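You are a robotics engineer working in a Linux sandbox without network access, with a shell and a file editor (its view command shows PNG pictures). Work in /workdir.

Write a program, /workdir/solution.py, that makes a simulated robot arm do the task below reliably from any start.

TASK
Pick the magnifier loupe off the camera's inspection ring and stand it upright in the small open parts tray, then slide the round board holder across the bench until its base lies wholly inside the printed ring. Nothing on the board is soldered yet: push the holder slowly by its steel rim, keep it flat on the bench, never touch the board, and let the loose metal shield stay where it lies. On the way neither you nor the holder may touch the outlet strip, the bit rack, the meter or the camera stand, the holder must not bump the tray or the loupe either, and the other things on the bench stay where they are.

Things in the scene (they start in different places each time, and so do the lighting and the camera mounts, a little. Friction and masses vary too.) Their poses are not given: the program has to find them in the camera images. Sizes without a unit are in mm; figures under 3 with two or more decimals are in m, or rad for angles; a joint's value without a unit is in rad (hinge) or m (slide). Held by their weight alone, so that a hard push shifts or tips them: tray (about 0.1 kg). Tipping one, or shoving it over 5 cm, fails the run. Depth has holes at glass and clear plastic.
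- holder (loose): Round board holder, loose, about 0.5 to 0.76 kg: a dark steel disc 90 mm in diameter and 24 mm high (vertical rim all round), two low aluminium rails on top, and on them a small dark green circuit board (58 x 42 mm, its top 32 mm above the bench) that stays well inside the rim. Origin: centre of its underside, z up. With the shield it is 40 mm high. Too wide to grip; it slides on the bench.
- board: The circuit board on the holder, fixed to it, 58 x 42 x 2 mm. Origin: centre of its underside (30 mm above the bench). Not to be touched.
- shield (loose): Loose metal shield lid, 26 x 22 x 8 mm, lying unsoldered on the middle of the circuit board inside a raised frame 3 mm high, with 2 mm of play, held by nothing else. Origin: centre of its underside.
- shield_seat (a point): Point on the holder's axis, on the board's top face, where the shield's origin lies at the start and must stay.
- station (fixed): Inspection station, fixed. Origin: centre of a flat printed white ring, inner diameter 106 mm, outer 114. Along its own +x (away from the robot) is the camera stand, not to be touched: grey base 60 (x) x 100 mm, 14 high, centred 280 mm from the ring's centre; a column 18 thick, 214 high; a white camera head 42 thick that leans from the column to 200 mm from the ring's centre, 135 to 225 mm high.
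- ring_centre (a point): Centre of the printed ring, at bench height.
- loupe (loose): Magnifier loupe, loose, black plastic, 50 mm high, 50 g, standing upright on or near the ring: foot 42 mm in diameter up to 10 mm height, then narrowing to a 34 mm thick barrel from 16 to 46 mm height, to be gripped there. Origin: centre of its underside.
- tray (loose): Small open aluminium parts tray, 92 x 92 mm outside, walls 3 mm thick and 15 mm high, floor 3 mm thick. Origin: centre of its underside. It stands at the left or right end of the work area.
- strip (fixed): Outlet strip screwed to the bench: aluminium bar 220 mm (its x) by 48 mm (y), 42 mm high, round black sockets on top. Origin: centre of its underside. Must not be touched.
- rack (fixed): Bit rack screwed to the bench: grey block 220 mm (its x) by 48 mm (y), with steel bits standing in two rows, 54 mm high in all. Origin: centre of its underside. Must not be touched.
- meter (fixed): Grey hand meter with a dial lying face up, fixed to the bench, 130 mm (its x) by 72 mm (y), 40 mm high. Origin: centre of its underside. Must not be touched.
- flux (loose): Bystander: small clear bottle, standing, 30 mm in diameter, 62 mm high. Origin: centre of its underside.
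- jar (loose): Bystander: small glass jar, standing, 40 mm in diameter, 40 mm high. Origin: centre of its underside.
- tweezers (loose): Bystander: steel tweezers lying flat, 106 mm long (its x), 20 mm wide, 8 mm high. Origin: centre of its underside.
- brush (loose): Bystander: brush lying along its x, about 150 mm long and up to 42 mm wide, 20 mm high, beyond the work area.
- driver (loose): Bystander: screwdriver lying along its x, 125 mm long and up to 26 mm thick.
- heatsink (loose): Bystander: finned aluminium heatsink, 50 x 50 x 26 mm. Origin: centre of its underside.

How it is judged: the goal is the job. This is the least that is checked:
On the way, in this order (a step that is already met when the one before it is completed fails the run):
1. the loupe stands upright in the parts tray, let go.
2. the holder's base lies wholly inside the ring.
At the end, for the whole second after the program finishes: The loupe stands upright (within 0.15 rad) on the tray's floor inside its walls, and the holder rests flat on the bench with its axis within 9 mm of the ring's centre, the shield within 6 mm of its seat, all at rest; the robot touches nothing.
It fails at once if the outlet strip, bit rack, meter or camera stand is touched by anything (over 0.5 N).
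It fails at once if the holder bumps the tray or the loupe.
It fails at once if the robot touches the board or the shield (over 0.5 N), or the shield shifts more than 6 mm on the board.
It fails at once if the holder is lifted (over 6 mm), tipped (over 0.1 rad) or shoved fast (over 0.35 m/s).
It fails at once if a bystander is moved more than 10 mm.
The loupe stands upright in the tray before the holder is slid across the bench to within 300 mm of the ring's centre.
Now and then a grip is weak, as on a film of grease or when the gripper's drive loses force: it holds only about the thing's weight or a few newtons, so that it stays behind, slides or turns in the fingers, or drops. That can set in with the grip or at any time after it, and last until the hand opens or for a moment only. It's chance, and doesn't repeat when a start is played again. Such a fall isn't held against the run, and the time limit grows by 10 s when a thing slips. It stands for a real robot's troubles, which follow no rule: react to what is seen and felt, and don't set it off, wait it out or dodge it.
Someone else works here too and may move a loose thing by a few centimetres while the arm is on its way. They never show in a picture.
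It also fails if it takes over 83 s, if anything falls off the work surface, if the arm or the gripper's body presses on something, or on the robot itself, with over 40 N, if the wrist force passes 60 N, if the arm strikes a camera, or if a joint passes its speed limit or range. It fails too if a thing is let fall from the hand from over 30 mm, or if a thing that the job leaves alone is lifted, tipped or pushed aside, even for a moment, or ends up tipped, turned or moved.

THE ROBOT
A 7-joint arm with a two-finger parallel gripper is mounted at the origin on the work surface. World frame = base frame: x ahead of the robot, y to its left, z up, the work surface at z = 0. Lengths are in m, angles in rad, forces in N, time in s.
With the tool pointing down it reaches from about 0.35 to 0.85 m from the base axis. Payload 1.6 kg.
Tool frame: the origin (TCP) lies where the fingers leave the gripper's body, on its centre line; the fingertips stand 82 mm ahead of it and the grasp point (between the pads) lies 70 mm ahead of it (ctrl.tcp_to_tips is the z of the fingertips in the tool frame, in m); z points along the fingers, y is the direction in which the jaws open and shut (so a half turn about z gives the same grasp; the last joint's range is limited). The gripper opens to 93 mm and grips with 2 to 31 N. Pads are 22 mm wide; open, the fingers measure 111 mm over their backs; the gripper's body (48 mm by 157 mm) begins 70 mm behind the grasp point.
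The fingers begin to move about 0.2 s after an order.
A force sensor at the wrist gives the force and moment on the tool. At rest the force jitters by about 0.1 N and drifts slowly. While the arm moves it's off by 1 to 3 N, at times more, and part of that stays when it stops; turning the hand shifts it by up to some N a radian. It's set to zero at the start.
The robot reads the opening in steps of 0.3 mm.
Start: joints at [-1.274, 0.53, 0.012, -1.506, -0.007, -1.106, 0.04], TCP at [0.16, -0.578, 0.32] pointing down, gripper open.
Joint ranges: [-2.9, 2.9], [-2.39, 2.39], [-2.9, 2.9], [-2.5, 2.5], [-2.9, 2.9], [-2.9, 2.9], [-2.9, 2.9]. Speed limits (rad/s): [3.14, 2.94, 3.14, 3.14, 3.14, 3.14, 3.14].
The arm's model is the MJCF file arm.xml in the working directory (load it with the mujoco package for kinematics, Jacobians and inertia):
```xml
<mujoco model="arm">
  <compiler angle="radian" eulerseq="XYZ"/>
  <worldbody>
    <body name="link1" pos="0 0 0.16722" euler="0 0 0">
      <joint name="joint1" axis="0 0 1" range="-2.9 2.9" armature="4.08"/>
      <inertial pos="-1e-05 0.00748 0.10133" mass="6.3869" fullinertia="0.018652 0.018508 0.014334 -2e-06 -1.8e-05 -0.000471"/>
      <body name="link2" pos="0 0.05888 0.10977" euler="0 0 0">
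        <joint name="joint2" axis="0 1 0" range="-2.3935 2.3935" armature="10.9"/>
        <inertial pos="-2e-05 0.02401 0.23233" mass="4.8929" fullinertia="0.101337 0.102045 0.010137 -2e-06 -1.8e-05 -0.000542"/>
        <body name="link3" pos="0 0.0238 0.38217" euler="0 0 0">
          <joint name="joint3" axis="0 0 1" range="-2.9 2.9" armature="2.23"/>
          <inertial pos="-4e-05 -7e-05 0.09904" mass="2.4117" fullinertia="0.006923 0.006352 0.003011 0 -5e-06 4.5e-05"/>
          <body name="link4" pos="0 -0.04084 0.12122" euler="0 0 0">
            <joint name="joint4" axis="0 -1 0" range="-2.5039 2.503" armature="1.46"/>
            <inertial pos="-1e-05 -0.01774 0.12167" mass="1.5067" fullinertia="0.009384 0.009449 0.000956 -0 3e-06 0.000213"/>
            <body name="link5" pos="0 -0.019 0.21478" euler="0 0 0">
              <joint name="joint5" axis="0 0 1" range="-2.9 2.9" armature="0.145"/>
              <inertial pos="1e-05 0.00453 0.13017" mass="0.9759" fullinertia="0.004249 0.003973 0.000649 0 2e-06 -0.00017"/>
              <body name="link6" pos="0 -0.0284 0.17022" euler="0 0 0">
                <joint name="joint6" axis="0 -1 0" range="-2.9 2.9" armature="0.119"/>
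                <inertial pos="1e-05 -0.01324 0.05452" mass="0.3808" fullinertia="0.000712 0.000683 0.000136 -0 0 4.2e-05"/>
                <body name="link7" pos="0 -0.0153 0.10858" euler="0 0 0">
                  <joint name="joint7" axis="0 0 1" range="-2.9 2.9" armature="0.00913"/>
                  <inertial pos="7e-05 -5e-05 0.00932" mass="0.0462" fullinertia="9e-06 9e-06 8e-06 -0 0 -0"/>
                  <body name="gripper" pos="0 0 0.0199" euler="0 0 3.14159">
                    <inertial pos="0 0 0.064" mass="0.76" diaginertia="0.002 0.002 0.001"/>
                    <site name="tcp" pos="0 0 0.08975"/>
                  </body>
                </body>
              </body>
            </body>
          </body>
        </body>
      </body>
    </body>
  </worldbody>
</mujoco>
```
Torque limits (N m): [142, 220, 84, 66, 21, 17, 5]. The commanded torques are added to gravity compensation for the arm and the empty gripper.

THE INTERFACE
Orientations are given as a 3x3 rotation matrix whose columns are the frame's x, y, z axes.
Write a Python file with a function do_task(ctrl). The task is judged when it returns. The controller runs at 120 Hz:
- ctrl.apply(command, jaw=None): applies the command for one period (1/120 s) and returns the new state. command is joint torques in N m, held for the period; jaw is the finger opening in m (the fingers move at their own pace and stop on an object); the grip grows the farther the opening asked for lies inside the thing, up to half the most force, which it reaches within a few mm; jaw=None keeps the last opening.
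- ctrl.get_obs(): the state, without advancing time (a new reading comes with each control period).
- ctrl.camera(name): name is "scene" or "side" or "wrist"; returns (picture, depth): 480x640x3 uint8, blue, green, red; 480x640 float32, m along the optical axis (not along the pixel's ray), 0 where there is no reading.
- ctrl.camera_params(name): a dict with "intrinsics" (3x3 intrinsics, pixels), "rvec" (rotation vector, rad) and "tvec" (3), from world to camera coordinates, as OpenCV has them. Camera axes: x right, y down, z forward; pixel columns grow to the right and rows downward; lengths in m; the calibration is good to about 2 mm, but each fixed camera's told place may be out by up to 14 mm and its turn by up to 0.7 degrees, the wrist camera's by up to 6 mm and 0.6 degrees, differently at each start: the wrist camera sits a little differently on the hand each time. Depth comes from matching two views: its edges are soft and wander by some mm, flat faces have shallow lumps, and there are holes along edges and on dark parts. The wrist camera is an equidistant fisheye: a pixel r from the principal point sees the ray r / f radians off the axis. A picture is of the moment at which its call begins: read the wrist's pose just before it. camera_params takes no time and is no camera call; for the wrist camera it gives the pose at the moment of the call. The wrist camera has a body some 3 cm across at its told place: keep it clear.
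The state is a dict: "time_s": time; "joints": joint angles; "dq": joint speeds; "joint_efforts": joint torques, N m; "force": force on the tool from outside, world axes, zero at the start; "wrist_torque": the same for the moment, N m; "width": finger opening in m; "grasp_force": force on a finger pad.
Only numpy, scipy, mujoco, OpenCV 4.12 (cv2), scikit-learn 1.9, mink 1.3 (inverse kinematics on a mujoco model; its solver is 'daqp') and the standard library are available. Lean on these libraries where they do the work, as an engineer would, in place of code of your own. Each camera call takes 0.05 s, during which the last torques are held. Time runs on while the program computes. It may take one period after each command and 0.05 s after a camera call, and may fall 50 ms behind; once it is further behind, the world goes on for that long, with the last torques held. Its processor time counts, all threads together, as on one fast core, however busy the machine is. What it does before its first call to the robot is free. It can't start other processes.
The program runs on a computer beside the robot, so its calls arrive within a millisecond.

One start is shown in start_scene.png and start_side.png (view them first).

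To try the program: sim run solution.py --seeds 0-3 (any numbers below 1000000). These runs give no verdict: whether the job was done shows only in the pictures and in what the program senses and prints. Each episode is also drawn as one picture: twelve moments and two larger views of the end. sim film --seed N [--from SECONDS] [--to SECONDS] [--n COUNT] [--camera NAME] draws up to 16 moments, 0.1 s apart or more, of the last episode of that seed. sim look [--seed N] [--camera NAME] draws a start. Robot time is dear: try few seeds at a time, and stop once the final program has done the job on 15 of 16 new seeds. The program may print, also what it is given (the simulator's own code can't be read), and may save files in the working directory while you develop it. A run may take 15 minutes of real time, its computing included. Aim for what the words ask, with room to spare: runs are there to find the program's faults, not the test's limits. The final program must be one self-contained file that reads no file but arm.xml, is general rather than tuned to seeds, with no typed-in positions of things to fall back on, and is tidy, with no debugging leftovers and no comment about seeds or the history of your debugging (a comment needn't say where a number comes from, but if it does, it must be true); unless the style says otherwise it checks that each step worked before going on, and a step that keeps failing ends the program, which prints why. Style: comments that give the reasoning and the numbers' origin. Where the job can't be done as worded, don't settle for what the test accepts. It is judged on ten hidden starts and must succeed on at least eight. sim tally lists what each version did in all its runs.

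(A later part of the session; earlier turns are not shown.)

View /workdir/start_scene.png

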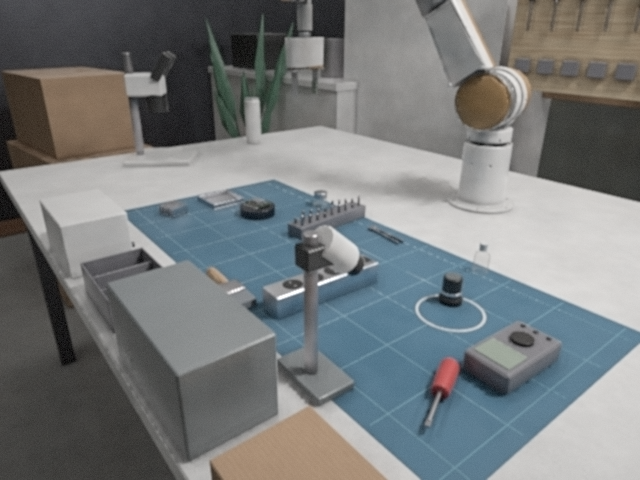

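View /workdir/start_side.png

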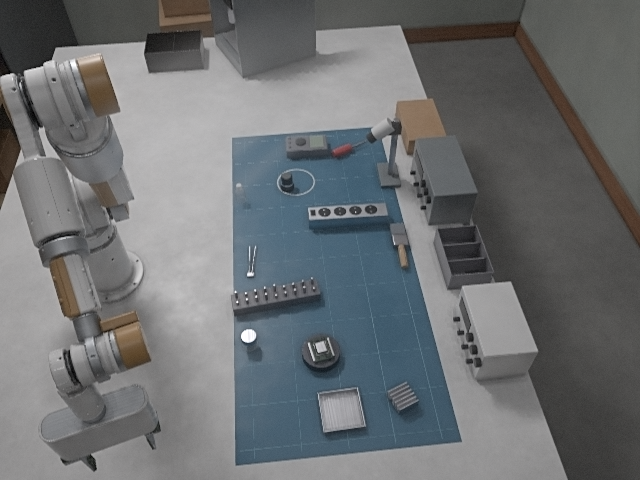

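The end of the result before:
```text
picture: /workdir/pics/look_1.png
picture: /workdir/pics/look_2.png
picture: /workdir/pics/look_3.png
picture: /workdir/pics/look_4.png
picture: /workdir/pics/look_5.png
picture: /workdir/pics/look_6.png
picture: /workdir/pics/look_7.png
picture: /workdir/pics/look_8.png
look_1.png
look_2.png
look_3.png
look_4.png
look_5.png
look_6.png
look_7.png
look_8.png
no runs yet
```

```bash
cd /workdir; python -c "
import cv2,numpy as np
im=[cv2.imread(f'pics/look_{i}.png') for i in range(1,9)]
print([i.shape for i in im])
cv2.imwrite('m.png',np.vstack([np.hstack(im[0:3]),np.hstack(im[3:6])]))
"
```

View /workdir/m.png

View /workdir/pics/look_8.png

```text
[(480, 640, 3), (480, 640, 3), (480, 640, 3), (480, 640, 3), (480, 640, 3), (480, 640, 3), (480, 640, 3), (480, 640, 3)]
```

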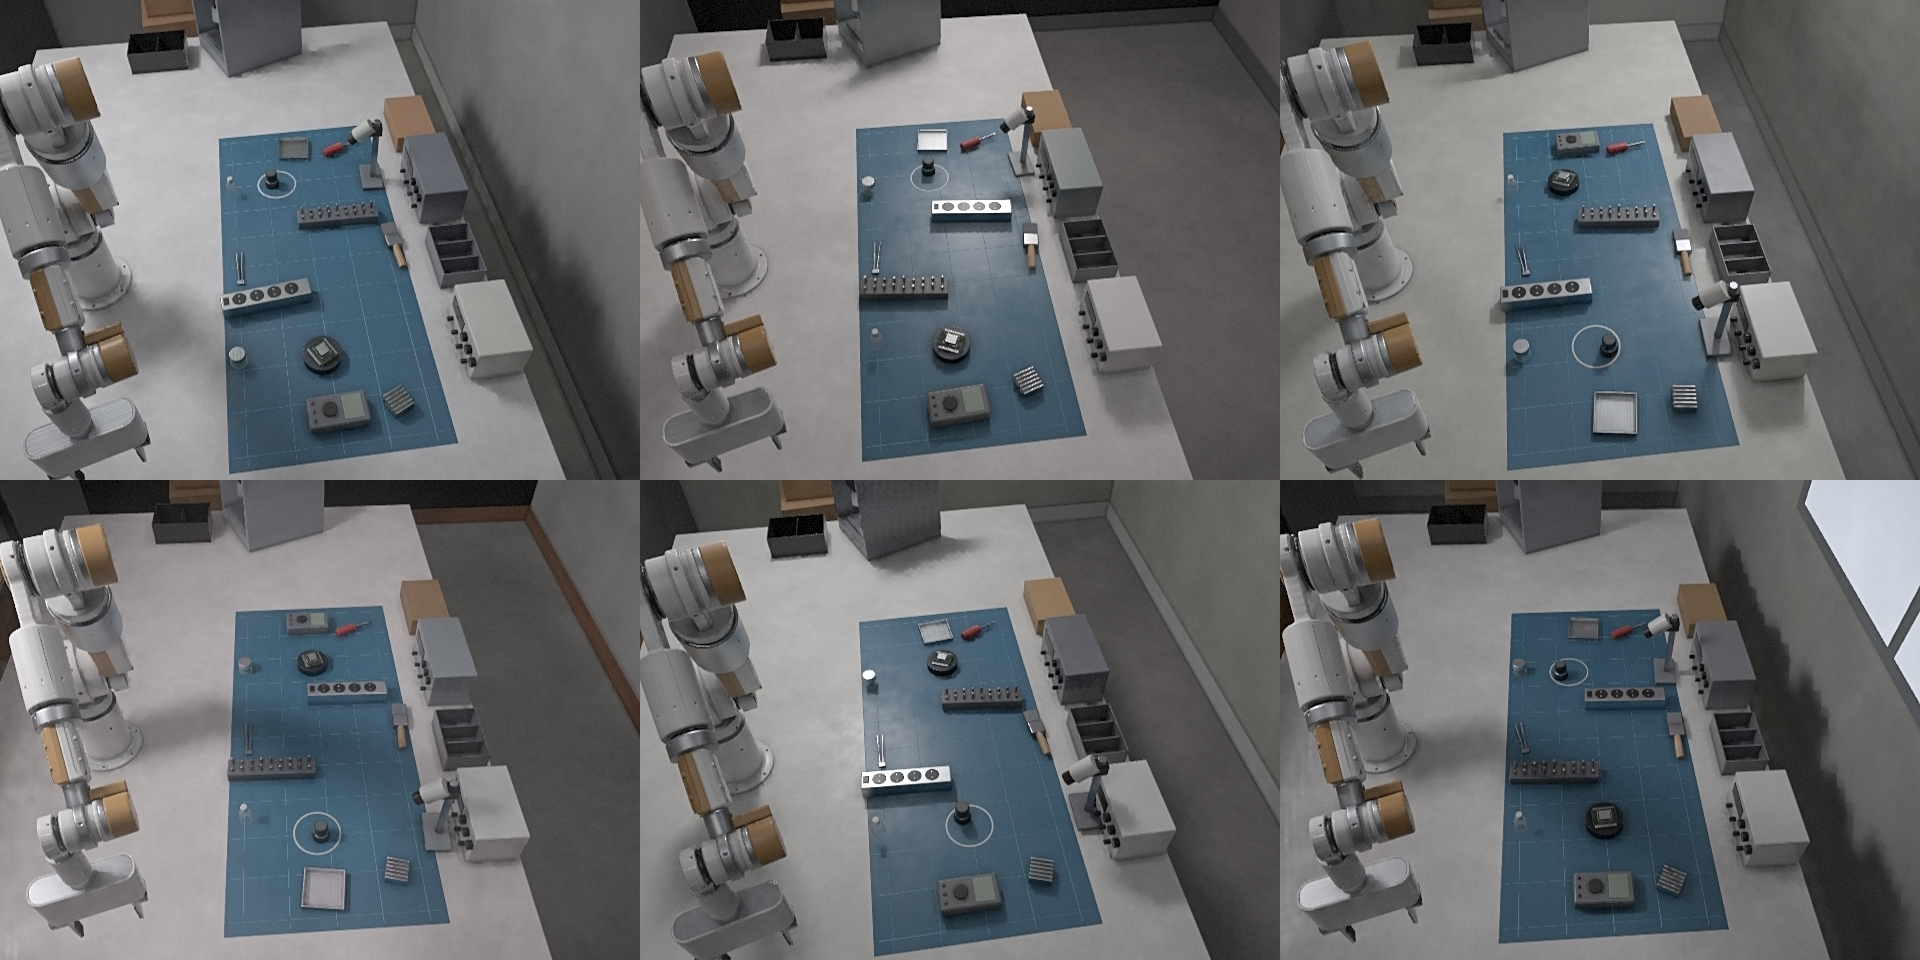

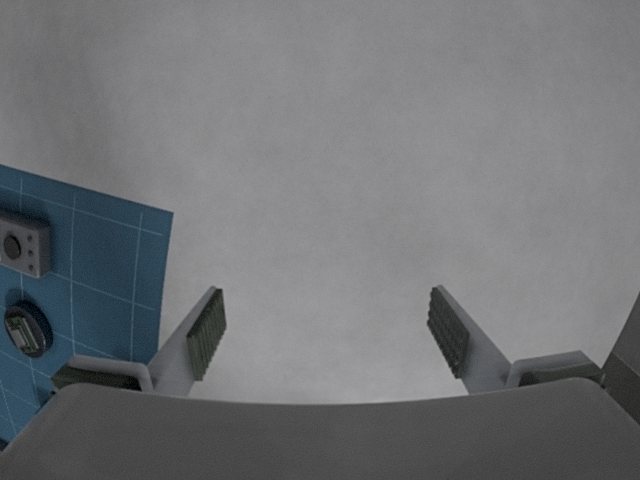

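```bash
cd /workdir; mkdir -p data; cat > grab.py <<'E'
import numpy as np, pickle, time, os
def do_task(ctrl):
    d={}
    print(ctrl.get_obs(), ctrl.tcp_to_tips, [a for a in dir(ctrl) if a[0]!='_'])
    for n in ['scene','side','wrist']:
        p=ctrl.camera_params(n); o=ctrl.get_obs(); i,z=ctrl.camera(n); d[n]=(i,z,p,o)
        print(n,p)
    k=len([f for f in os.listdir('/workdir/data') if f.startswith('start')])
    pickle.dump(d,open(f'/workdir/data/start{k}.pkl','wb'))
E
sim run grab.py --seeds 0-0; ls data
```

```text
seed 0: ran (1.45 s)
  peaks (forces smoothed over 0.04 s; joint_speed as a share of its limit): {'wrist_N': 0.02, 'joint_speed': 0.0}
  printed:
    {'time_s': 0.0, 'joints': array([-1.27382727,  0.53066472,  0.01192074, -1.50614742, -0.00658951,
           -1.10618829,  0.04045101]), 'dq': array([-1.53295625e-03, -6.35761839e-04, -1.26385684e-03, -5.06016188e-05,
            7.19348152e-04,  2.34743976e-03,  2.32236781e-04]), 'joint_efforts': array([-1.25827443e-02, -2.92721509e+01, -1.26739974e+00,  8.60239288e+00,
           -4.15159875e-01,  5.90490403e-03,  1.25350745e-02]), 'force': array([0., 0., 0.]), 'wrist_torque': array([-0.00319948, -0.00206954, -0.00481252]), 'grasp_force': 0.0, 'width': 0.09327200000000001} 0.0817 ['Unreachable', 'apply', 'camera', 'camera_params', 'get_obs', 'tcp_to_tips']
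    scene {'intrinsics': array([[482.12117848,   0.        , 316.67943134],
           [  0.        , 482.12117848, 234.02327128],
           [  0.        ,   0.        ,   1.        ]]), 'rvec': array([ 0.76711528,  2.26381053, -1.42121135]), 'tvec': array([ 0.43381311, -0.10169029,  1.32514068])}
    side {'intrinsics': array([[584.17823113,   0.        , 316.573936  ],
           [  0.        , 584.17823113, 244.10395059],
           [  0.        ,   0.        ,   1.        ]]), 'rvec': array([ 2.43445155, -0.12221961,  0.04357182]), 'tvec': array([-0.56378144,  0.0715116 ,  1.50240712])}
    wrist {'intrinsics': array([[371.64829954,   0.        , 320.57122706],
           [  0.        , 371.64829954, 236.57274482],
           [  0.        ,   0.        ,   1.        ]]), 'rvec': array([-0.41291784,  3.0489627 ,  0.42009431]), 'tvec': array([0.00787509, 0.54186398, 0.55602275])}
1 run
start0.pkl
```

```bash
cd /workdir; cat > a.py <<'E'
import numpy as np,pickle,cv2,mujoco
np.set_printoptions(precision=4,suppress=True)
d=pickle.load(open('data/start0.pkl','rb'))
m=mujoco.MjModel.from_xml_path('arm.xml');D=mujoco.MjData(m)
D.qpos[:]=d['wrist'][3]['joints'];mujoco.mj_forward(m,D)
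p=D.site_xpos[0];R=D.site_xmat[0].reshape(3,3);print(p,R)
ims=[]
for n in d:
    i,z,P,o=d[n];Rc=cv2.Rodrigues(P['rvec'])[0];c=-Rc.T@P['tvec'];print(n,c,o['time_s'])
    if n=='wrist':print(R.T@(c-p),R.T@Rc.T)
    K=P['intrinsics'];v,u=np.mgrid[:480,:640];x=(u-K[0,2])/K[0,0];y=(v-K[1,2])/K[1,1]
    if n=='wrist':
        r=np.hypot(x,y);x=x*np.tan(r)/r;y=y*np.tan(r)/r
    W=np.dstack([x*z,y*z,z])@Rc+c
    h=cv2.applyColorMap(np.clip((W[...,2]+.02)/.09*255,0,255).astype('u1'),cv2.COLORMAP_TURBO);h[z==0]=0
    ims.append(np.vstack([i,h]))
cv2.imwrite('m.png',np.hstack(ims))
E
python a.py
```

View /workdir/m.png

```text
[ 0.1599 -0.5781  0.3196] [[ 0.2665 -0.9638 -0.0003]
 [-0.9638 -0.2665  0.0013]
 [-0.0013 -0.     -1.    ]]
scene [1.1102 0.7066 0.4718] 0.0
side [ 0.4705 -0.9704  1.1904] 0.05
wrist [ 0.1862 -0.6458  0.3888] 0.1
[ 0.0721 -0.0073 -0.0693] [[-0.0006 -0.9631 -0.2691]
 [ 1.     -0.0005 -0.0005]
 [ 0.0003 -0.2691  0.9631]]
```

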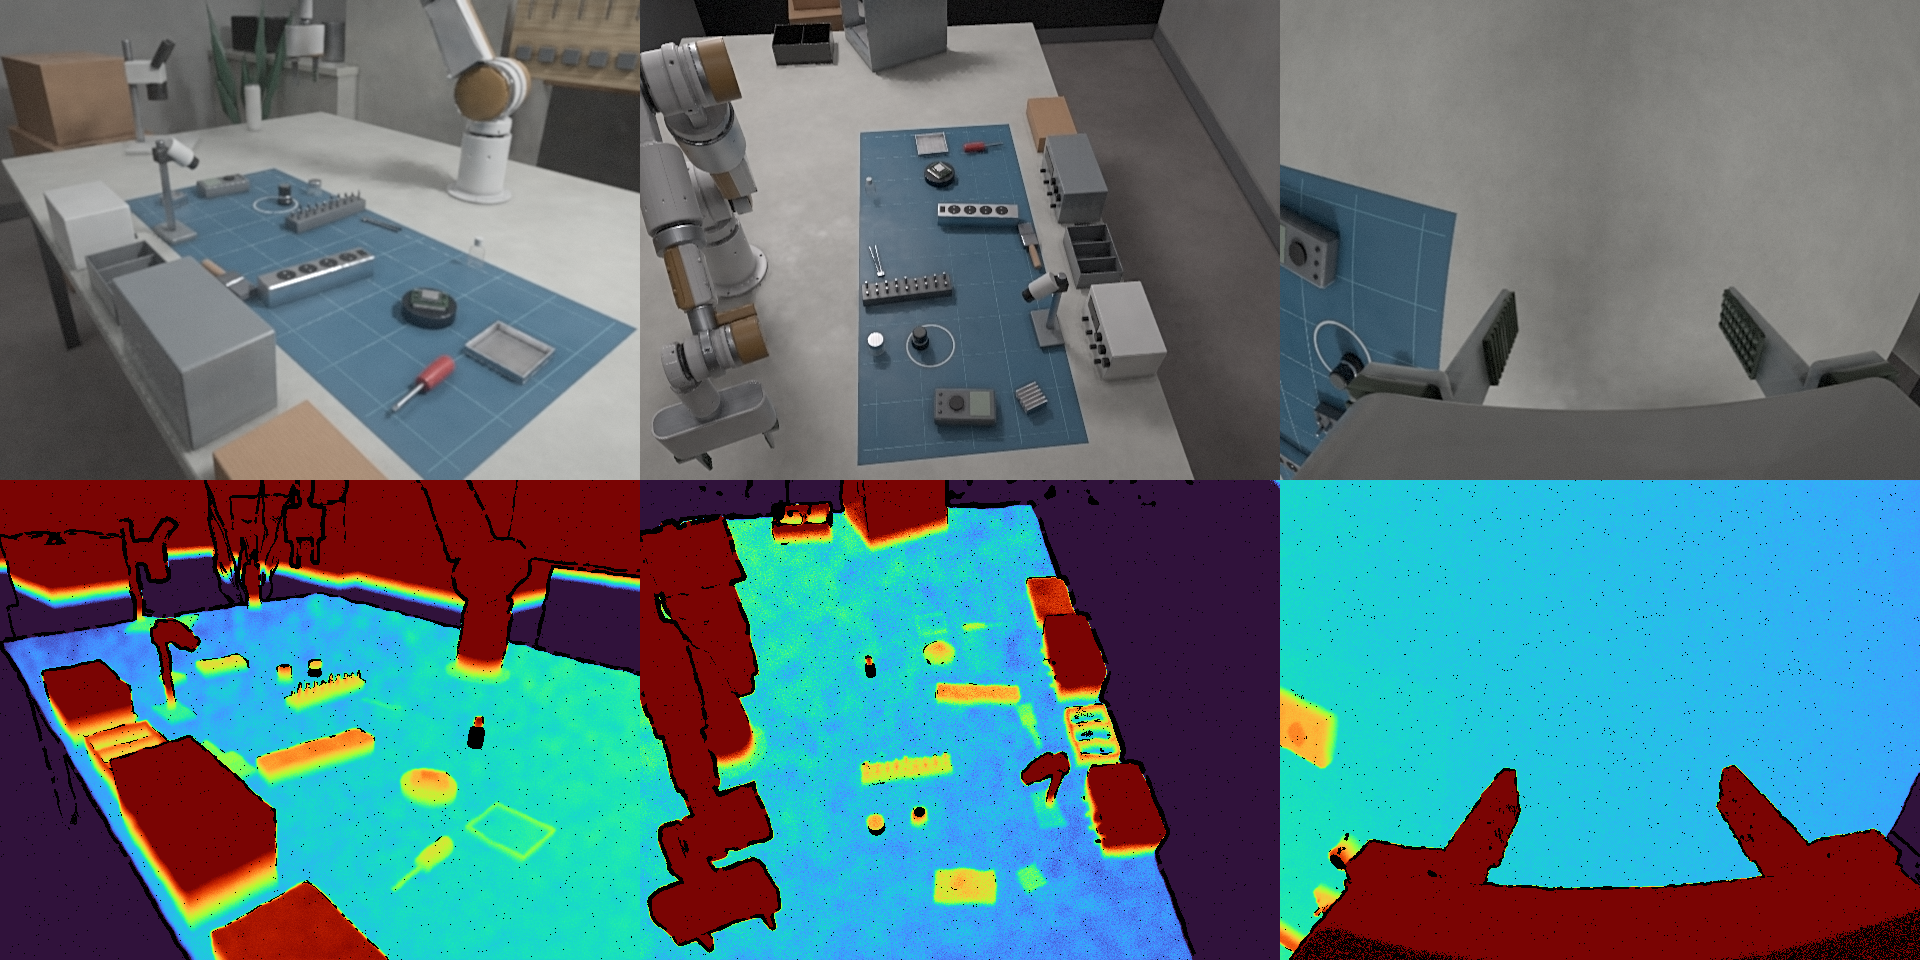

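```bash
cd /workdir; cat > arm_part.py <<'E'
import os
import cv2, mink, mujoco
import numpy as np
from scipy.spatial.transform import Rotation
DT=1/120
def down(yaw):
    c,s=np.cos(yaw),np.sin(yaw)
    return np.array([[c,s,0],[s,-c,0],[0,0,-1.]])
class Arm:
    def __init__(self, ctrl):
        self.ctrl=ctrl
        self.model=mujoco.MjModel.from_xml_path('arm.xml')
        self.data=mujoco.MjData(self.model)
        self.ik=mink.Configuration(self.model)
        self.task=mink.FrameTask('tcp','site',position_cost=1.,orientation_cost=.3)
        self.posture=mink.PostureTask(self.model,cost=np.array([0,0,5e-3,0,5e-3,0,0]),gain=0.02)
        self.limits=[mink.ConfigurationLimit(self.model,min_distance_from_limits=.05)]
        self.obs=ctrl.get_obs()
        self.ik.update(self.obs['joints']); self.posture.set_target(np.zeros(7))
        self.dq=np.zeros(7); self.bias=np.zeros(7); self.M=np.zeros((7,7)); self.jaw=None
        self.sense(); self.goal=np.r_[self.tip,np.arctan2(self.rot[1,0],self.rot[0,0])]
        self.log=[]
    def sense(self):
        d=self.data; d.qpos[:]=self.obs['joints']; d.qvel[:]=self.dq
        self.model.opt.gravity[:]=0
        mujoco.mj_forward(self.model,d)
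        self.rot=d.site_xmat[0].reshape(3,3).copy(); self.tip=d.site_xpos[0]+self.rot[:,2]*self.ctrl.tcp_to_tips
    def step(self,goal):
        self.goal=np.array(goal); R=down(goal[3])
        self.task.set_target(mink.SE3.from_rotation_and_translation(mink.SO3.from_matrix(R),self.goal[:3]-R[:,2]*self.ctrl.tcp_to_tips))
        q=self.ik.q
        dq=mink.solve_ik(self.ik,[self.task,self.posture],DT,'daqp',damping=1e-7,limits=self.limits)
        self.ik.integrate_inplace(dq,DT)
        e=q-self.obs['joints']; w=28
        acc=np.clip((dq-self.dq)/DT,-15,15)+w*w*e+2*.85*w*((dq+self.dq)/2-self.obs['dq'])
        self.dq=dq
        tau=np.zeros(7);mujoco.mj_mulM(self.model,self.data,tau,acc)
        b=np.zeros(7);mujoco.mj_mulM(self.model,self.data,b,w*w*e*5*DT)
        self.bias+=b
        tau+=self.bias+self.data.qfrc_bias
        self.obs=self.ctrl.apply(tau,self.jaw); self.sense()
        self.log.append(np.r_[self.obs['time_s'],self.goal,self.tip,e,tau,self.obs['force'],self.obs['width'],self.obs['grasp_force']])
    def move(self,goal,T):
        a=self.goal.copy();n=int(T/DT)
        for t in np.arange(1,n+1)/n: self.step(a+(np.array(goal)-a)*t**3*(10-15*t+6*t*t))
    def wait(self,T):
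        for _ in range(int(T/DT)): self.step(self.goal)
E
cat arm_part.py > grab.py; cat >> grab.py <<'E'
import pickle
def do_task(ctrl):
    a=Arm(ctrl);V=[]
    def snap():
        a.wait(.25);p=ctrl.camera_params('wrist');i,z=ctrl.camera('wrist');V.append((i,z,p,a.tip.copy(),a.rot.copy(),a.obs['width']));a.obs=ctrl.get_obs()
    a.move([.57,-.33,.28,0],2);snap()
    a.move([.57,0,.28,0],1.2);snap()
    a.move([.57,.33,.28,0],1.2);snap()
    a.jaw=.055
    a.move([.52,.26,.11,1.57],1.6);snap()
    a.move([.52,.34,.11,-1.57],2.4);snap()
    k=len([f for f in os.listdir('/workdir/data') if f.startswith('sv')])
    pickle.dump((V,np.array(a.log)),open(f'/workdir/data/sv{k}.pkl','wb'))
E
sim run grab.py --seeds 0-1
cat > a.py <<'E'
import numpy as np,pickle,cv2,sys
np.set_printoptions(precision=4,suppress=True,linewidth=200)
rows=[]
for k in (0,1):
  V,L=pickle.load(open(f'data/sv{k}.pkl','rb'))
  if k==0:
    for r in L[::25]:print('%.2f'%r[0],(r[5:8]-r[1:4]).round(4)*1e3,r[8:15].round(4)*1e3,r[15:22].round(2),r[22:26].round(2))
  ims=[]
  for i,z,P,tip,R,w in V:
    Rc=cv2.Rodrigues(P['rvec'])[0];c=-Rc.T@P['tvec'];print(R.T@(c-tip),cv2.Rodrigues(R.T@Rc.T)[0].T,P['intrinsics'][[0,0,1],[0,2,2]])
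    K=P['intrinsics'];v,u=np.mgrid[:480,:640];x=(u-K[0,2])/K[0,0];y=(v-K[1,2])/K[1,1]
    r=np.hypot(x,y);x=x*np.tan(r)/r;y=y*np.tan(r)/r
    W=np.dstack([x*z,y*z,z])@Rc+c
    h=cv2.applyColorMap(np.clip((W[...,2]+.02)/.09*255,0,255).astype('u1'),cv2.COLORMAP_TURBO);h[z==0]=0
    ims.append(np.vstack([i,h]))
  cv2.imwrite(f'm{k}.png',np.hstack(ims[:3])); rows+=ims[3:]
cv2.imwrite('m.png',np.hstack(rows[1:]))
E
python a.py
```

View /workdir/m0.png

View /workdir/m.png

```text
seed 0: ran (11.2 s)
  peaks (forces smoothed over 0.04 s; joint_speed as a share of its limit): {'wrist_N': 3.22, 'joint_speed': 0.82}
seed 1: ran (11.2 s)
  peaks (forces smoothed over 0.04 s; joint_speed as a share of its limit): {'wrist_N': 3.22, 'joint_speed': 0.82}
seed 0 drawn, picture: /workdir/pics/film_3_0.png
seed 1 drawn, picture: /workdir/pics/film_3_1.png
2 run
0.01 [ 0.  -0.1 -0. ] [0. 0. 0. 0. 0. 0. 0.] [  23.49 -147.31  -12.3   -29.15    0.14    1.72   -0.  ] [ 1.3  -2.23  1.71  0.09]
0.22 [-0.3 -0.1  0.1] [ 0.3 -0.2 -0.4 -0.6  1.3  0.8 -6. ] [ 6.61 -6.51 -0.49 -1.65  0.36  0.14 -0.09] [-1.03  0.18 -0.26  0.09]
0.42 [-0.2  0.1  0.1] [ 0.1 -0.  -0.  -0.2  0.3  0.9 -4. ] [ 8.92 -4.79  0.03 -1.46  0.38  0.19 -0.1 ] [-1.62 -0.44  0.71  0.09]
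0.63 [ 0.  -0.1 -0. ] [ 0.1 -0.  -0.  -0.1  0.  -0.2 -2. ] [ 8.32 -0.27 -0.35 -0.6   0.36  0.04 -0.12] [-1.32  0.98 -0.78  0.09]
0.84 [ 0.2 -0.2 -0.4] [ 0.   0.   0.   1.  -0.  -2.7 -1.3] [ 5.24  3.48 -0.44  2.94  0.32 -0.28 -0.13] [-0.92 -0.93 -0.11  0.09]
1.05 [-0.  0.  0.] [ 0.   0.4 -0.   0.7  0.  -0.8 -0.8] [ 1.66 10.34 -1.2   2.58  0.27 -0.27 -0.13] [-0.47  0.33  0.27  0.09]
1.26 [-0.  0. -0.] [-0.   0.1 -0.   0.1  0.1 -0.2 -0.2] [-1.67  5.1  -1.33  1.77  0.24 -0.28 -0.12] [-0.95  0.25 -0.11  0.09]
1.47 [ 0.   0.1 -0. ] [-0.   0.1  0.   0.1 -0.1 -0.   0.8] [-2.7   0.58 -1.27  0.37  0.2  -0.27 -0.11] [-0.18  0.05 -0.42  0.09]
1.68 [0. 0. 0.] [-0.  -0.   0.  -0.1  0.   0.1  2. ] [-2.23 -3.14 -1.35 -0.59  0.22 -0.22 -0.08] [-0.63 -0.11 -0.26  0.09]
1.88 [-0.   0.   0.1] [-0.   0.   0.1 -0.1  0.   0.1  2.2] [-0.27 -1.88 -1.16  0.01  0.25 -0.21 -0.06] [-0.29 -0.08 -0.41  0.09]
2.09 [ 0.  0. -0.] [-0.1 -0.   0.  -0.   0.   0.   1.8] [ 1.59  2.27 -1.04  1.02  0.29 -0.22 -0.05] [-0.55 -0.04 -0.54  0.09]
2.35 [ 0.1 -0.1  0. ] [-0.  -0.1  0.  -0.3 -0.   0.2  1.9] [ 5.79 -7.98 -0.72 -1.87  0.35 -0.19 -0.03] [-0.54 -0.49 -0.6   0.09]
2.56 [-0.4  0.2  0.2] [ 0.  -0.2 -0.  -0.9 -0.1  2.9 12.1] [ 13.17 -16.34   0.08  -4.01   0.47   0.24   0.13] [-0.75 -1.3   0.29  0.09]
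2.77 [-0.1  0.1  0. ] [ 0.1 -0.1 -0.1 -0.2 -0.1  0.8  7.5] [10.77 -2.04 -0.34 -1.16  0.39  0.19  0.18] [ 0.43  0.93 -1.48  0.09]
2.98 [-0. -0.  0.] [ 0.1  0.   0.   0.  -0.2  0.1  3.8] [ 0.44  8.69 -1.39  1.11  0.16  0.16  0.18] [-0.17 -0.09 -0.05  0.09]
3.18 [-0.  0. -0.] [-0.  -0.   0.   0.1 -0.2 -0.1 -1.3] [-8.53  3.98 -2.03  0.    0.    0.18  0.13] [-0.92  0.18 -0.58  0.09]
3.39 [-0.   0.1 -0. ] [-0.   0.   0.1  0.1 -0.2 -0.1 -5.3] [-6.29 -1.12 -1.74 -1.03  0.    0.2   0.06] [-1.07  0.3   0.1   0.09]
3.60 [-0.   0.1  0. ] [-0.1  0.   0.1  0.1 -0.2 -0.1 -5.4] [ 1.78 -1.34 -0.64 -0.78  0.13  0.21  0.03] [-1.19  0.07 -0.15  0.09]
3.86 [-0.  0. -0.] [-0.   0.1  0.1  0.1 -0.2 -0.1 -5. ] [ 6.77 -1.9  -0.03 -0.51  0.2   0.2   0.01] [-1.07 -0.63 -0.08  0.09]
4.07 [-0.3 -0.1 -0.2] [ 0.1  0.4  0.1  0.9 -0.2 -0.6  7.3] [14.39  6.38  1.36  1.92  0.31  0.12  0.15] [-0.73 -1.72  0.97  0.09]
4.28 [ 0.5  0.  -0.1] [ 0.1  0.1  0.2  0.5 -0.2 -2.6  6.6] [ 8.45 13.25  1.22  3.39  0.22 -0.28  0.19] [-0.29 -1.03  0.82  0.09]
4.48 [ 0.1 -0.  -0.1] [ 0.  -0.   0.2  0.2 -0.3 -0.7  2.3] [-2.21  5.94  0.58  2.55 -0.01 -0.32  0.16] [-0.9   0.92 -0.99  0.09]
4.69 [-0.   0.1 -0. ] [ 0.  -0.   0.1  0.  -0.4 -0.1 -2.9] [-7.33 -7.91 -0.2  -0.98 -0.17 -0.28  0.1 ] [-1.31 -0.3   0.31  0.09]
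4.90 [-0.1  0.1  0. ] [-0.1  0.1  0.1 -0.1 -0.3  0.1 -4.8] [-4.24 -8.02  0.12 -1.45 -0.16 -0.2   0.06] [-0.57  0.3  -0.07  0.09]
5.11 [-0.   0.1  0. ] [-0.1  0.  -0.  -0.1 -0.2  0.1 -4.5] [ 1.61  4.08  0.66  0.91 -0.08 -0.21  0.03] [-0.96 -0.19 -0.29  0.09]
5.37 [-0.   0.2  0.1] [-0.1 -0.1 -0.1 -0.3 -0.2  0.4 -5.3] [ 0.91  0.24  0.06 -1.32 -0.13 -0.1  -0.04] [-0.7  -0.16 -0.23  0.09]
5.58 [-0.6  0.1  0.1] [ -0.6  -0.3  -0.1  -0.8  -0.2   2.7 -11. ] [-2.48 -2.32 -0.17 -3.29 -0.21  0.33 -0.19] [-0.91  0.05  0.72  0.08]
5.78 [-0.2  0.1  0. ] [ -0.2  -0.1   0.   -0.3  -0.3   0.7 -10.2] [-2.52 -0.84  0.12 -2.87 -0.26  0.34 -0.29] [-0.19 -1.38  0.99  0.06]
5.99 [-0.  -0.   0.2] [-0.1  0.3  0.3  0.  -0.2  0.1 -8.3] [-2.47  6.88  0.83 -1.69 -0.26  0.31 -0.34] [0.56 0.47 0.67 0.06]
6.20 [-0.  -0.   0.1] [ 0.   0.1  0.2 -0.  -0.1  0.  -3.2] [-1.69  4.65  1.12 -0.35 -0.26  0.24 -0.31] [-0.88 -0.91  0.34  0.06]
6.41 [ 0.  -0.1  0. ] [ 0.1  0.   0.   0.  -0.1 -0.   3.2] [-0.64  1.41  1.11  0.33 -0.28  0.2  -0.23] [-0.96 -1.04 -0.45  0.06]
6.62 [-0.  0. -0.] [ 0.  -0.  -0.   0.1  0.  -0.1  8.3] [-1.12 -1.01  0.82  0.49 -0.27  0.15 -0.12] [-0.8  -0.69 -0.31  0.06]
6.83 [-0.   0.1 -0. ] [ 0.   0.  -0.2  0.   0.1 -0.2  9.1] [-1.77  1.15  0.23 -0.43 -0.26  0.18 -0.05] [-0.51 -0.87 -0.23  0.06]
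7.03 [-0.   0.1 -0. ] [ 0.1 -0.1 -0.5  0.1  0.3 -0.1  8.1] [-1.84  2.01 -1.26 -0.86 -0.21  0.21  0.  ] [-0.7  -0.83 -0.29  0.06]
7.29 [ 0.  -0.1 -0.1] [ 0.2 -0.  -0.2  0.2  0.4 -0.1  8.8] [-0.02  1.42 -0.94 -0.4  -0.12  0.2   0.09] [-0.81 -0.57 -0.35  0.06]
7.50 [ 0.  -0.3 -0.2] [ 0.4  0.1 -0.2  0.8  0.6 -0.9  6.5] [ 2.24  3.9  -0.96  1.01 -0.01  0.05  0.16] [-0.37 -0.74  0.19  0.06]
7.71 [ 0.6  0.1 -0.1] [ 0.1 -0.  -0.   0.3  0.7 -2.4  7.7] [ 2.57  2.17 -1.    1.12  0.11 -0.25  0.25] [-0.66 -0.25 -0.33  0.06]
7.92 [ 0.2 -0.1 -0. ] [-0.   0.   0.   0.1  1.  -0.6  8.7] [ 2.71  3.14 -0.66  1.28  0.28 -0.21  0.34] [-0.8   0.74  0.68  0.06]
8.12 [ 0.1 -0.   0. ] [-0.  -0.  -0.  -0.   0.5 -0.1  7.7] [ 2.8   1.83 -1.07  1.12  0.28 -0.22  0.4 ] [-1.56 -0.46  0.52  0.06]
8.33 [ 0. -0. -0.] [-0.  -0.  -0.  -0.   0.  -0.   4.9] [ 1.94  1.92 -1.04  1.12  0.26 -0.21  0.42] [-0.54 -1.96  0.81  0.06]
8.54 [-0.  0.  0.] [-0.   0.   0.  -0.  -0.  -0.   1.2] [ 1.73  2.14 -0.86  0.96  0.27 -0.21  0.4 ] [-0.53  0.12 -0.42  0.06]
8.75 [-0.  0. -0.] [-0.  -0.  -0.   0.   0.   0.1 -2.8] [ 1.78  1.5  -0.97  0.99  0.27 -0.2   0.34] [0.75 0.47 0.15 0.06]
8.96 [ 0.  -0.1 -0. ] [ 0.   0.   0.1 -0.  -0.1 -0.1 -6.3] [ 1.56  1.51 -0.53  0.82  0.25 -0.22  0.25] [-0.72 -0.98 -0.2   0.06]
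9.17 [ 0.1 -0.1  0. ] [-0.   0.1  0.3  0.  -0.3  0.  -8.4] [ 1.2   2.45  0.27  0.67  0.2  -0.21  0.15] [ 0.29 -0.01 -0.22  0.06]
9.38 [ 0.  -0.1  0. ] [-0.1  0.   0.3  0.  -0.5 -0.1 -8.5] [ 1.53  1.83  0.96  0.82  0.15 -0.22  0.08] [ 0.25  0.21 -0.1   0.06]
9.58 [-0.1  0.1  0. ] [ 0.  -0.   0.1 -0.  -0.7 -0.1 -6.2] [ 1.72  1.78  0.92  1.1   0.02 -0.21  0.05] [ 0.13 -0.17 -0.34  0.06]
9.79 [-0.1  0.2 -0. ] [-0.2 -0.   0.1 -0.1 -0.9 -0.  -6.1] [ 0.55  0.92  1.12  0.98 -0.13 -0.21 -0.  ] [ 0.04 -0.2  -0.3   0.06]
[ 0.0721 -0.0073 -0.151 ] [[-0.2136 -0.2142  1.5608]] [371.6483 320.5712 236.5727]
[ 0.0721 -0.0073 -0.151 ] [[-0.2136 -0.2142  1.5607]] [371.6483 320.5712 236.5727]
[ 0.0721 -0.0073 -0.151 ] [[-0.2136 -0.2142  1.5607]] [371.6483 320.5712 236.5727]
[ 0.0721 -0.0073 -0.151 ] [[-0.2136 -0.2143  1.5607]] [371.6483 320.5712 236.5727]
[ 0.0721 -0.0073 -0.151 ] [[-0.2136 -0.2142  1.5607]] [371.6483 320.5712 236.5727]
[ 0.0721 -0.0073 -0.151 ] [[-0.2136 -0.2142  1.5607]] [371.6483 320.5712 236.5727]
[ 0.0721 -0.0072 -0.1511] [[-0.2135 -0.2142  1.5608]] [371.6483 320.5712 236.5727]
[ 0.0721 -0.0073 -0.151 ] [[-0.2136 -0.2142  1.5607]] [371.6483 320.5712 236.5727]
[ 0.0721 -0.0073 -0.151 ] [[-0.2136 -0.2142  1.5607]] [371.6483 320.5712 236.5727]
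[ 0.0721 -0.0073 -0.151 ] [[-0.2136 -0.2141  1.5607]] [371.6483 320.5712 236.5727]
```

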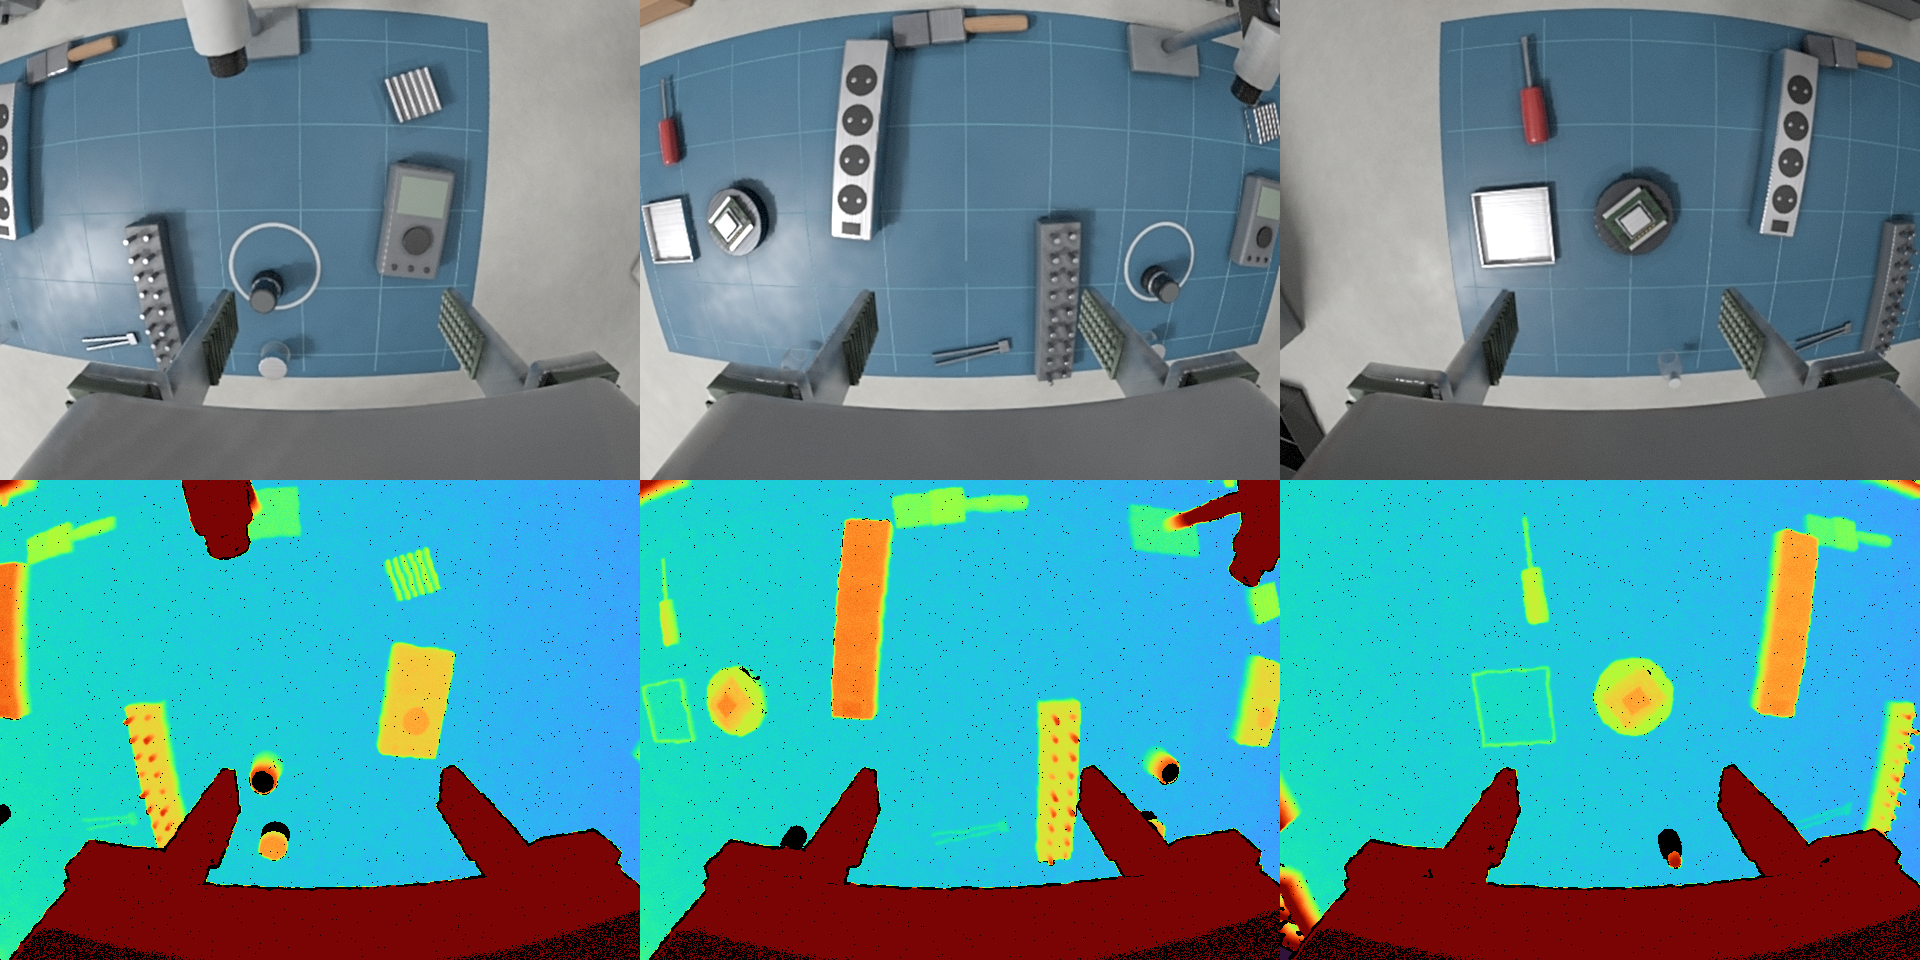

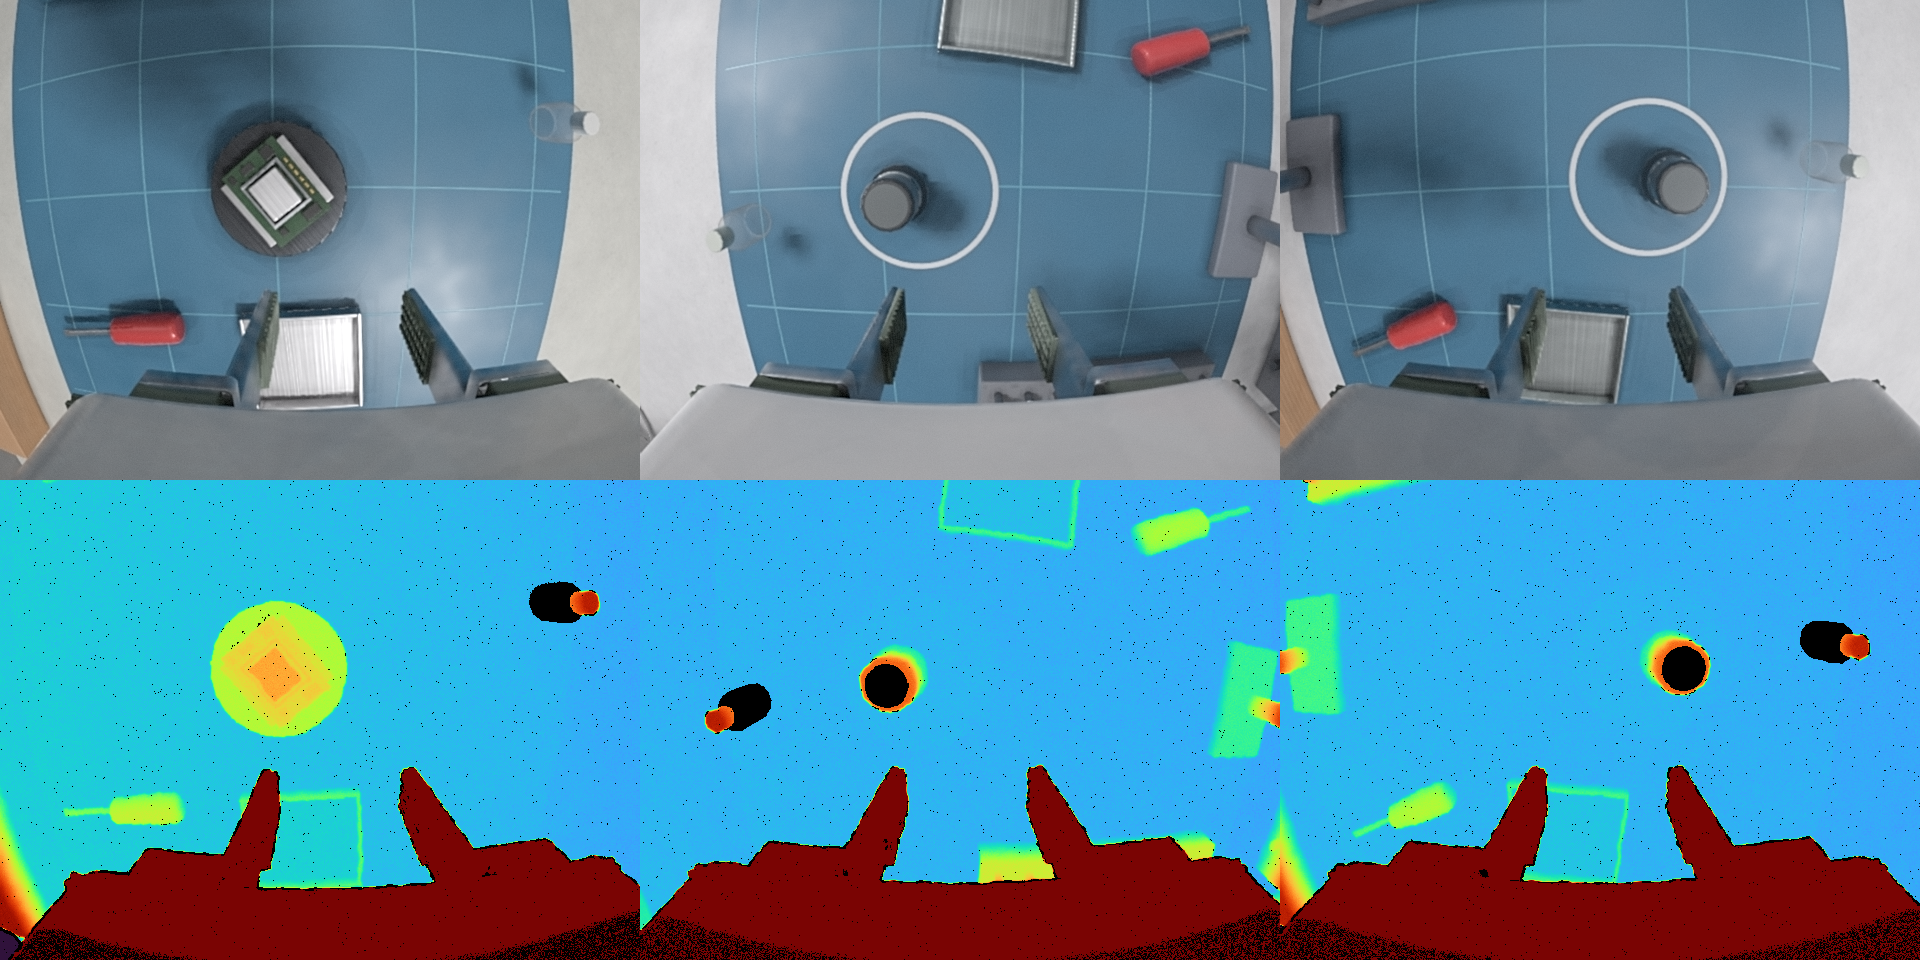

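```bash
cd /workdir; cat > a.py <<'E'
import numpy as np,pickle,cv2,sys
from scipy.optimize import least_squares
np.set_printoptions(precision=4,suppress=True,linewidth=200)
out=[]
for k in (0,1):
  V,L=pickle.load(open(f'data/sv{k}.pkl','rb'))
  for n,(i,z,P,tip,R,w) in enumerate(V):
    Rc=cv2.Rodrigues(P['rvec'])[0];c=-Rc.T@P['tvec']
    K=P['intrinsics'];v,u=np.mgrid[:480,:640];x=(u-K[0,2])/K[0,0];y=(v-K[1,2])/K[1,1]
    r=np.hypot(x,y);x=x*np.tan(r)/r;y=y*np.tan(r)/r
    ray=np.dstack([x,y,x*0+1])@Rc
    W=ray*z[...,None]+c
    T=(W-c)@R
    m=(z>0)&(abs(W[...,2])<.015)
    for it in range(5):
      A=np.c_[T[m][:,:2],np.ones(m.sum())];co=np.linalg.lstsq(A,W[m][:,2],rcond=None)[0]
      res=W[...,2]-T[...,:2]@co[:2]-co[2];m=(z>0)&(abs(res)<.003)
    blue=(i[...,0].astype(int)-i[...,2]>25)
    print(k,n,co*1e3,res[m].std()*1e3,np.median(res[m&blue])*1e3,np.median(res[m&~blue])*1e3,[round(np.median(res[m&(abs(r-a)<.05)])*1e3,2) for a in (.1,.3,.5,.7,.9)])
    if k==1 and n>0:
      nrm=np.array([0,0,1.])-R[:,:2]@co[:2];Q=cv2.Rodrigues(np.cross(nrm,[0,0,1.]))[0]
      ray=ray@Q.T;c2=c-[0,0,co[2]];G=c2+ray*(-c2[2]/ray[...,2:])
      th=cv2.morphologyEx(i[...,2],cv2.MORPH_TOPHAT,np.ones((11,11)))
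      p=G[(th>50)&m][:,:2];p=p[np.linalg.norm(p-[.5,.3],axis=1)<.1]
      s=least_squares(lambda a:np.linalg.norm(p-a[:2],axis=1)-a[2],np.r_[p.mean(0),.055],loss='cauchy',f_scale=.002);print('  ring',s.x,len(p))
    if n in(0,4):
      F=(W-tip)@R;mm=(z>0)&(F[...,2]<.01)&(F[...,2]>-.09);p=F[mm]
      im=np.zeros((400,900,3),'u1')
      for a,o in((0,150),(1,600)):
        im[np.clip((p[:,2]*4000+360).astype(int),0,399),np.clip((p[:,a]*4000+o).astype(int),0,899)]=i[mm]//2+120
        im[:,o]=(0,0,255)
      im[360]=(0,0,255);im[::40,::10]=(0,255,0)
      out.append(im)
cv2.imwrite('m.png',np.vstack([np.hstack(out[:2]),np.hstack(out[2:])]))
E
python a.py
```

View /workdir/m.png

```text
0 0 [-1.8072 -9.4316  4.1178] 0.9149930643746825 0.18342678594455553 -0.28615323673398 [np.float64(0.37), np.float64(0.27), np.float64(0.0), np.float64(-0.13), np.float64(-0.34)]
0 1 [-1.829  -8.7103  4.289 ] 0.9166189831881715 0.06500081330921853 -0.42552132881891036 [np.float64(0.03), np.float64(0.15), np.float64(0.04), np.float64(-0.03), np.float64(-0.31)]
0 2 [-2.0888 -8.0537  4.1379] 0.9351976391368418 0.10948303703515495 -0.2155955574287714 [np.float64(0.21), np.float64(0.25), np.float64(-0.06), np.float64(-0.17), np.float64(-0.22)]
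0 3 [-1.0915 -8.0506  3.3536] 0.8038089445529981 0.04161655377291399 -0.2838367561372318 [np.float64(0.08), np.float64(0.12), np.float64(0.11), np.float64(-0.13), np.float64(-0.32)]
0 4 [-2.644  -9.3255  3.312 ] 0.8287529978413166 0.0430597427541399 -0.3969817905556954 [np.float64(0.02), np.float64(0.2), np.float64(0.06), np.float64(-0.13), np.float64(-0.32)]
1 0 [-2.4405 -3.4601  1.0198] 0.9085323630798106 0.15260302337945253 -0.2731490934371513 [np.float64(0.3), np.float64(0.21), np.float64(0.03), np.float64(-0.09), np.float64(-0.33)]
1 1 [-2.4842 -2.9212  1.1898] 0.9226910375249245 0.06587650631355453 -0.5070415042122288 [np.float64(0.11), np.float64(0.07), np.float64(0.04), np.float64(-0.01), np.float64(-0.41)]
  ring [0.4834 0.2995 0.055 ] 616
1 2 [-2.7785 -2.079   1.062 ] 0.9498276528161208 0.1127983005958246 -0.24166142171424967 [np.float64(0.37), np.float64(0.19), np.float64(-0.04), np.float64(-0.17), np.float64(-0.33)]
  ring [0.4843 0.2997 0.055 ] 970
1 3 [-1.743  -1.9458  1.1929] 0.8323254312387092 0.030622096276301497 -0.27502002819207955 [np.float64(0.38), np.float64(0.14), np.float64(0.04), np.float64(-0.14), np.float64(-0.41)]
  ring [0.4823 0.2922 0.055 ] 2912
1 4 [-3.2552 -3.5457  1.1405] 0.8427132275865751 0.03322125817141312 -0.3606341902241863 [np.float64(0.22), np.float64(0.25), np.float64(0.0), np.float64(-0.15), np.float64(-0.41)]
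  ring [0.4912 0.2976 0.055 ] 2848
```

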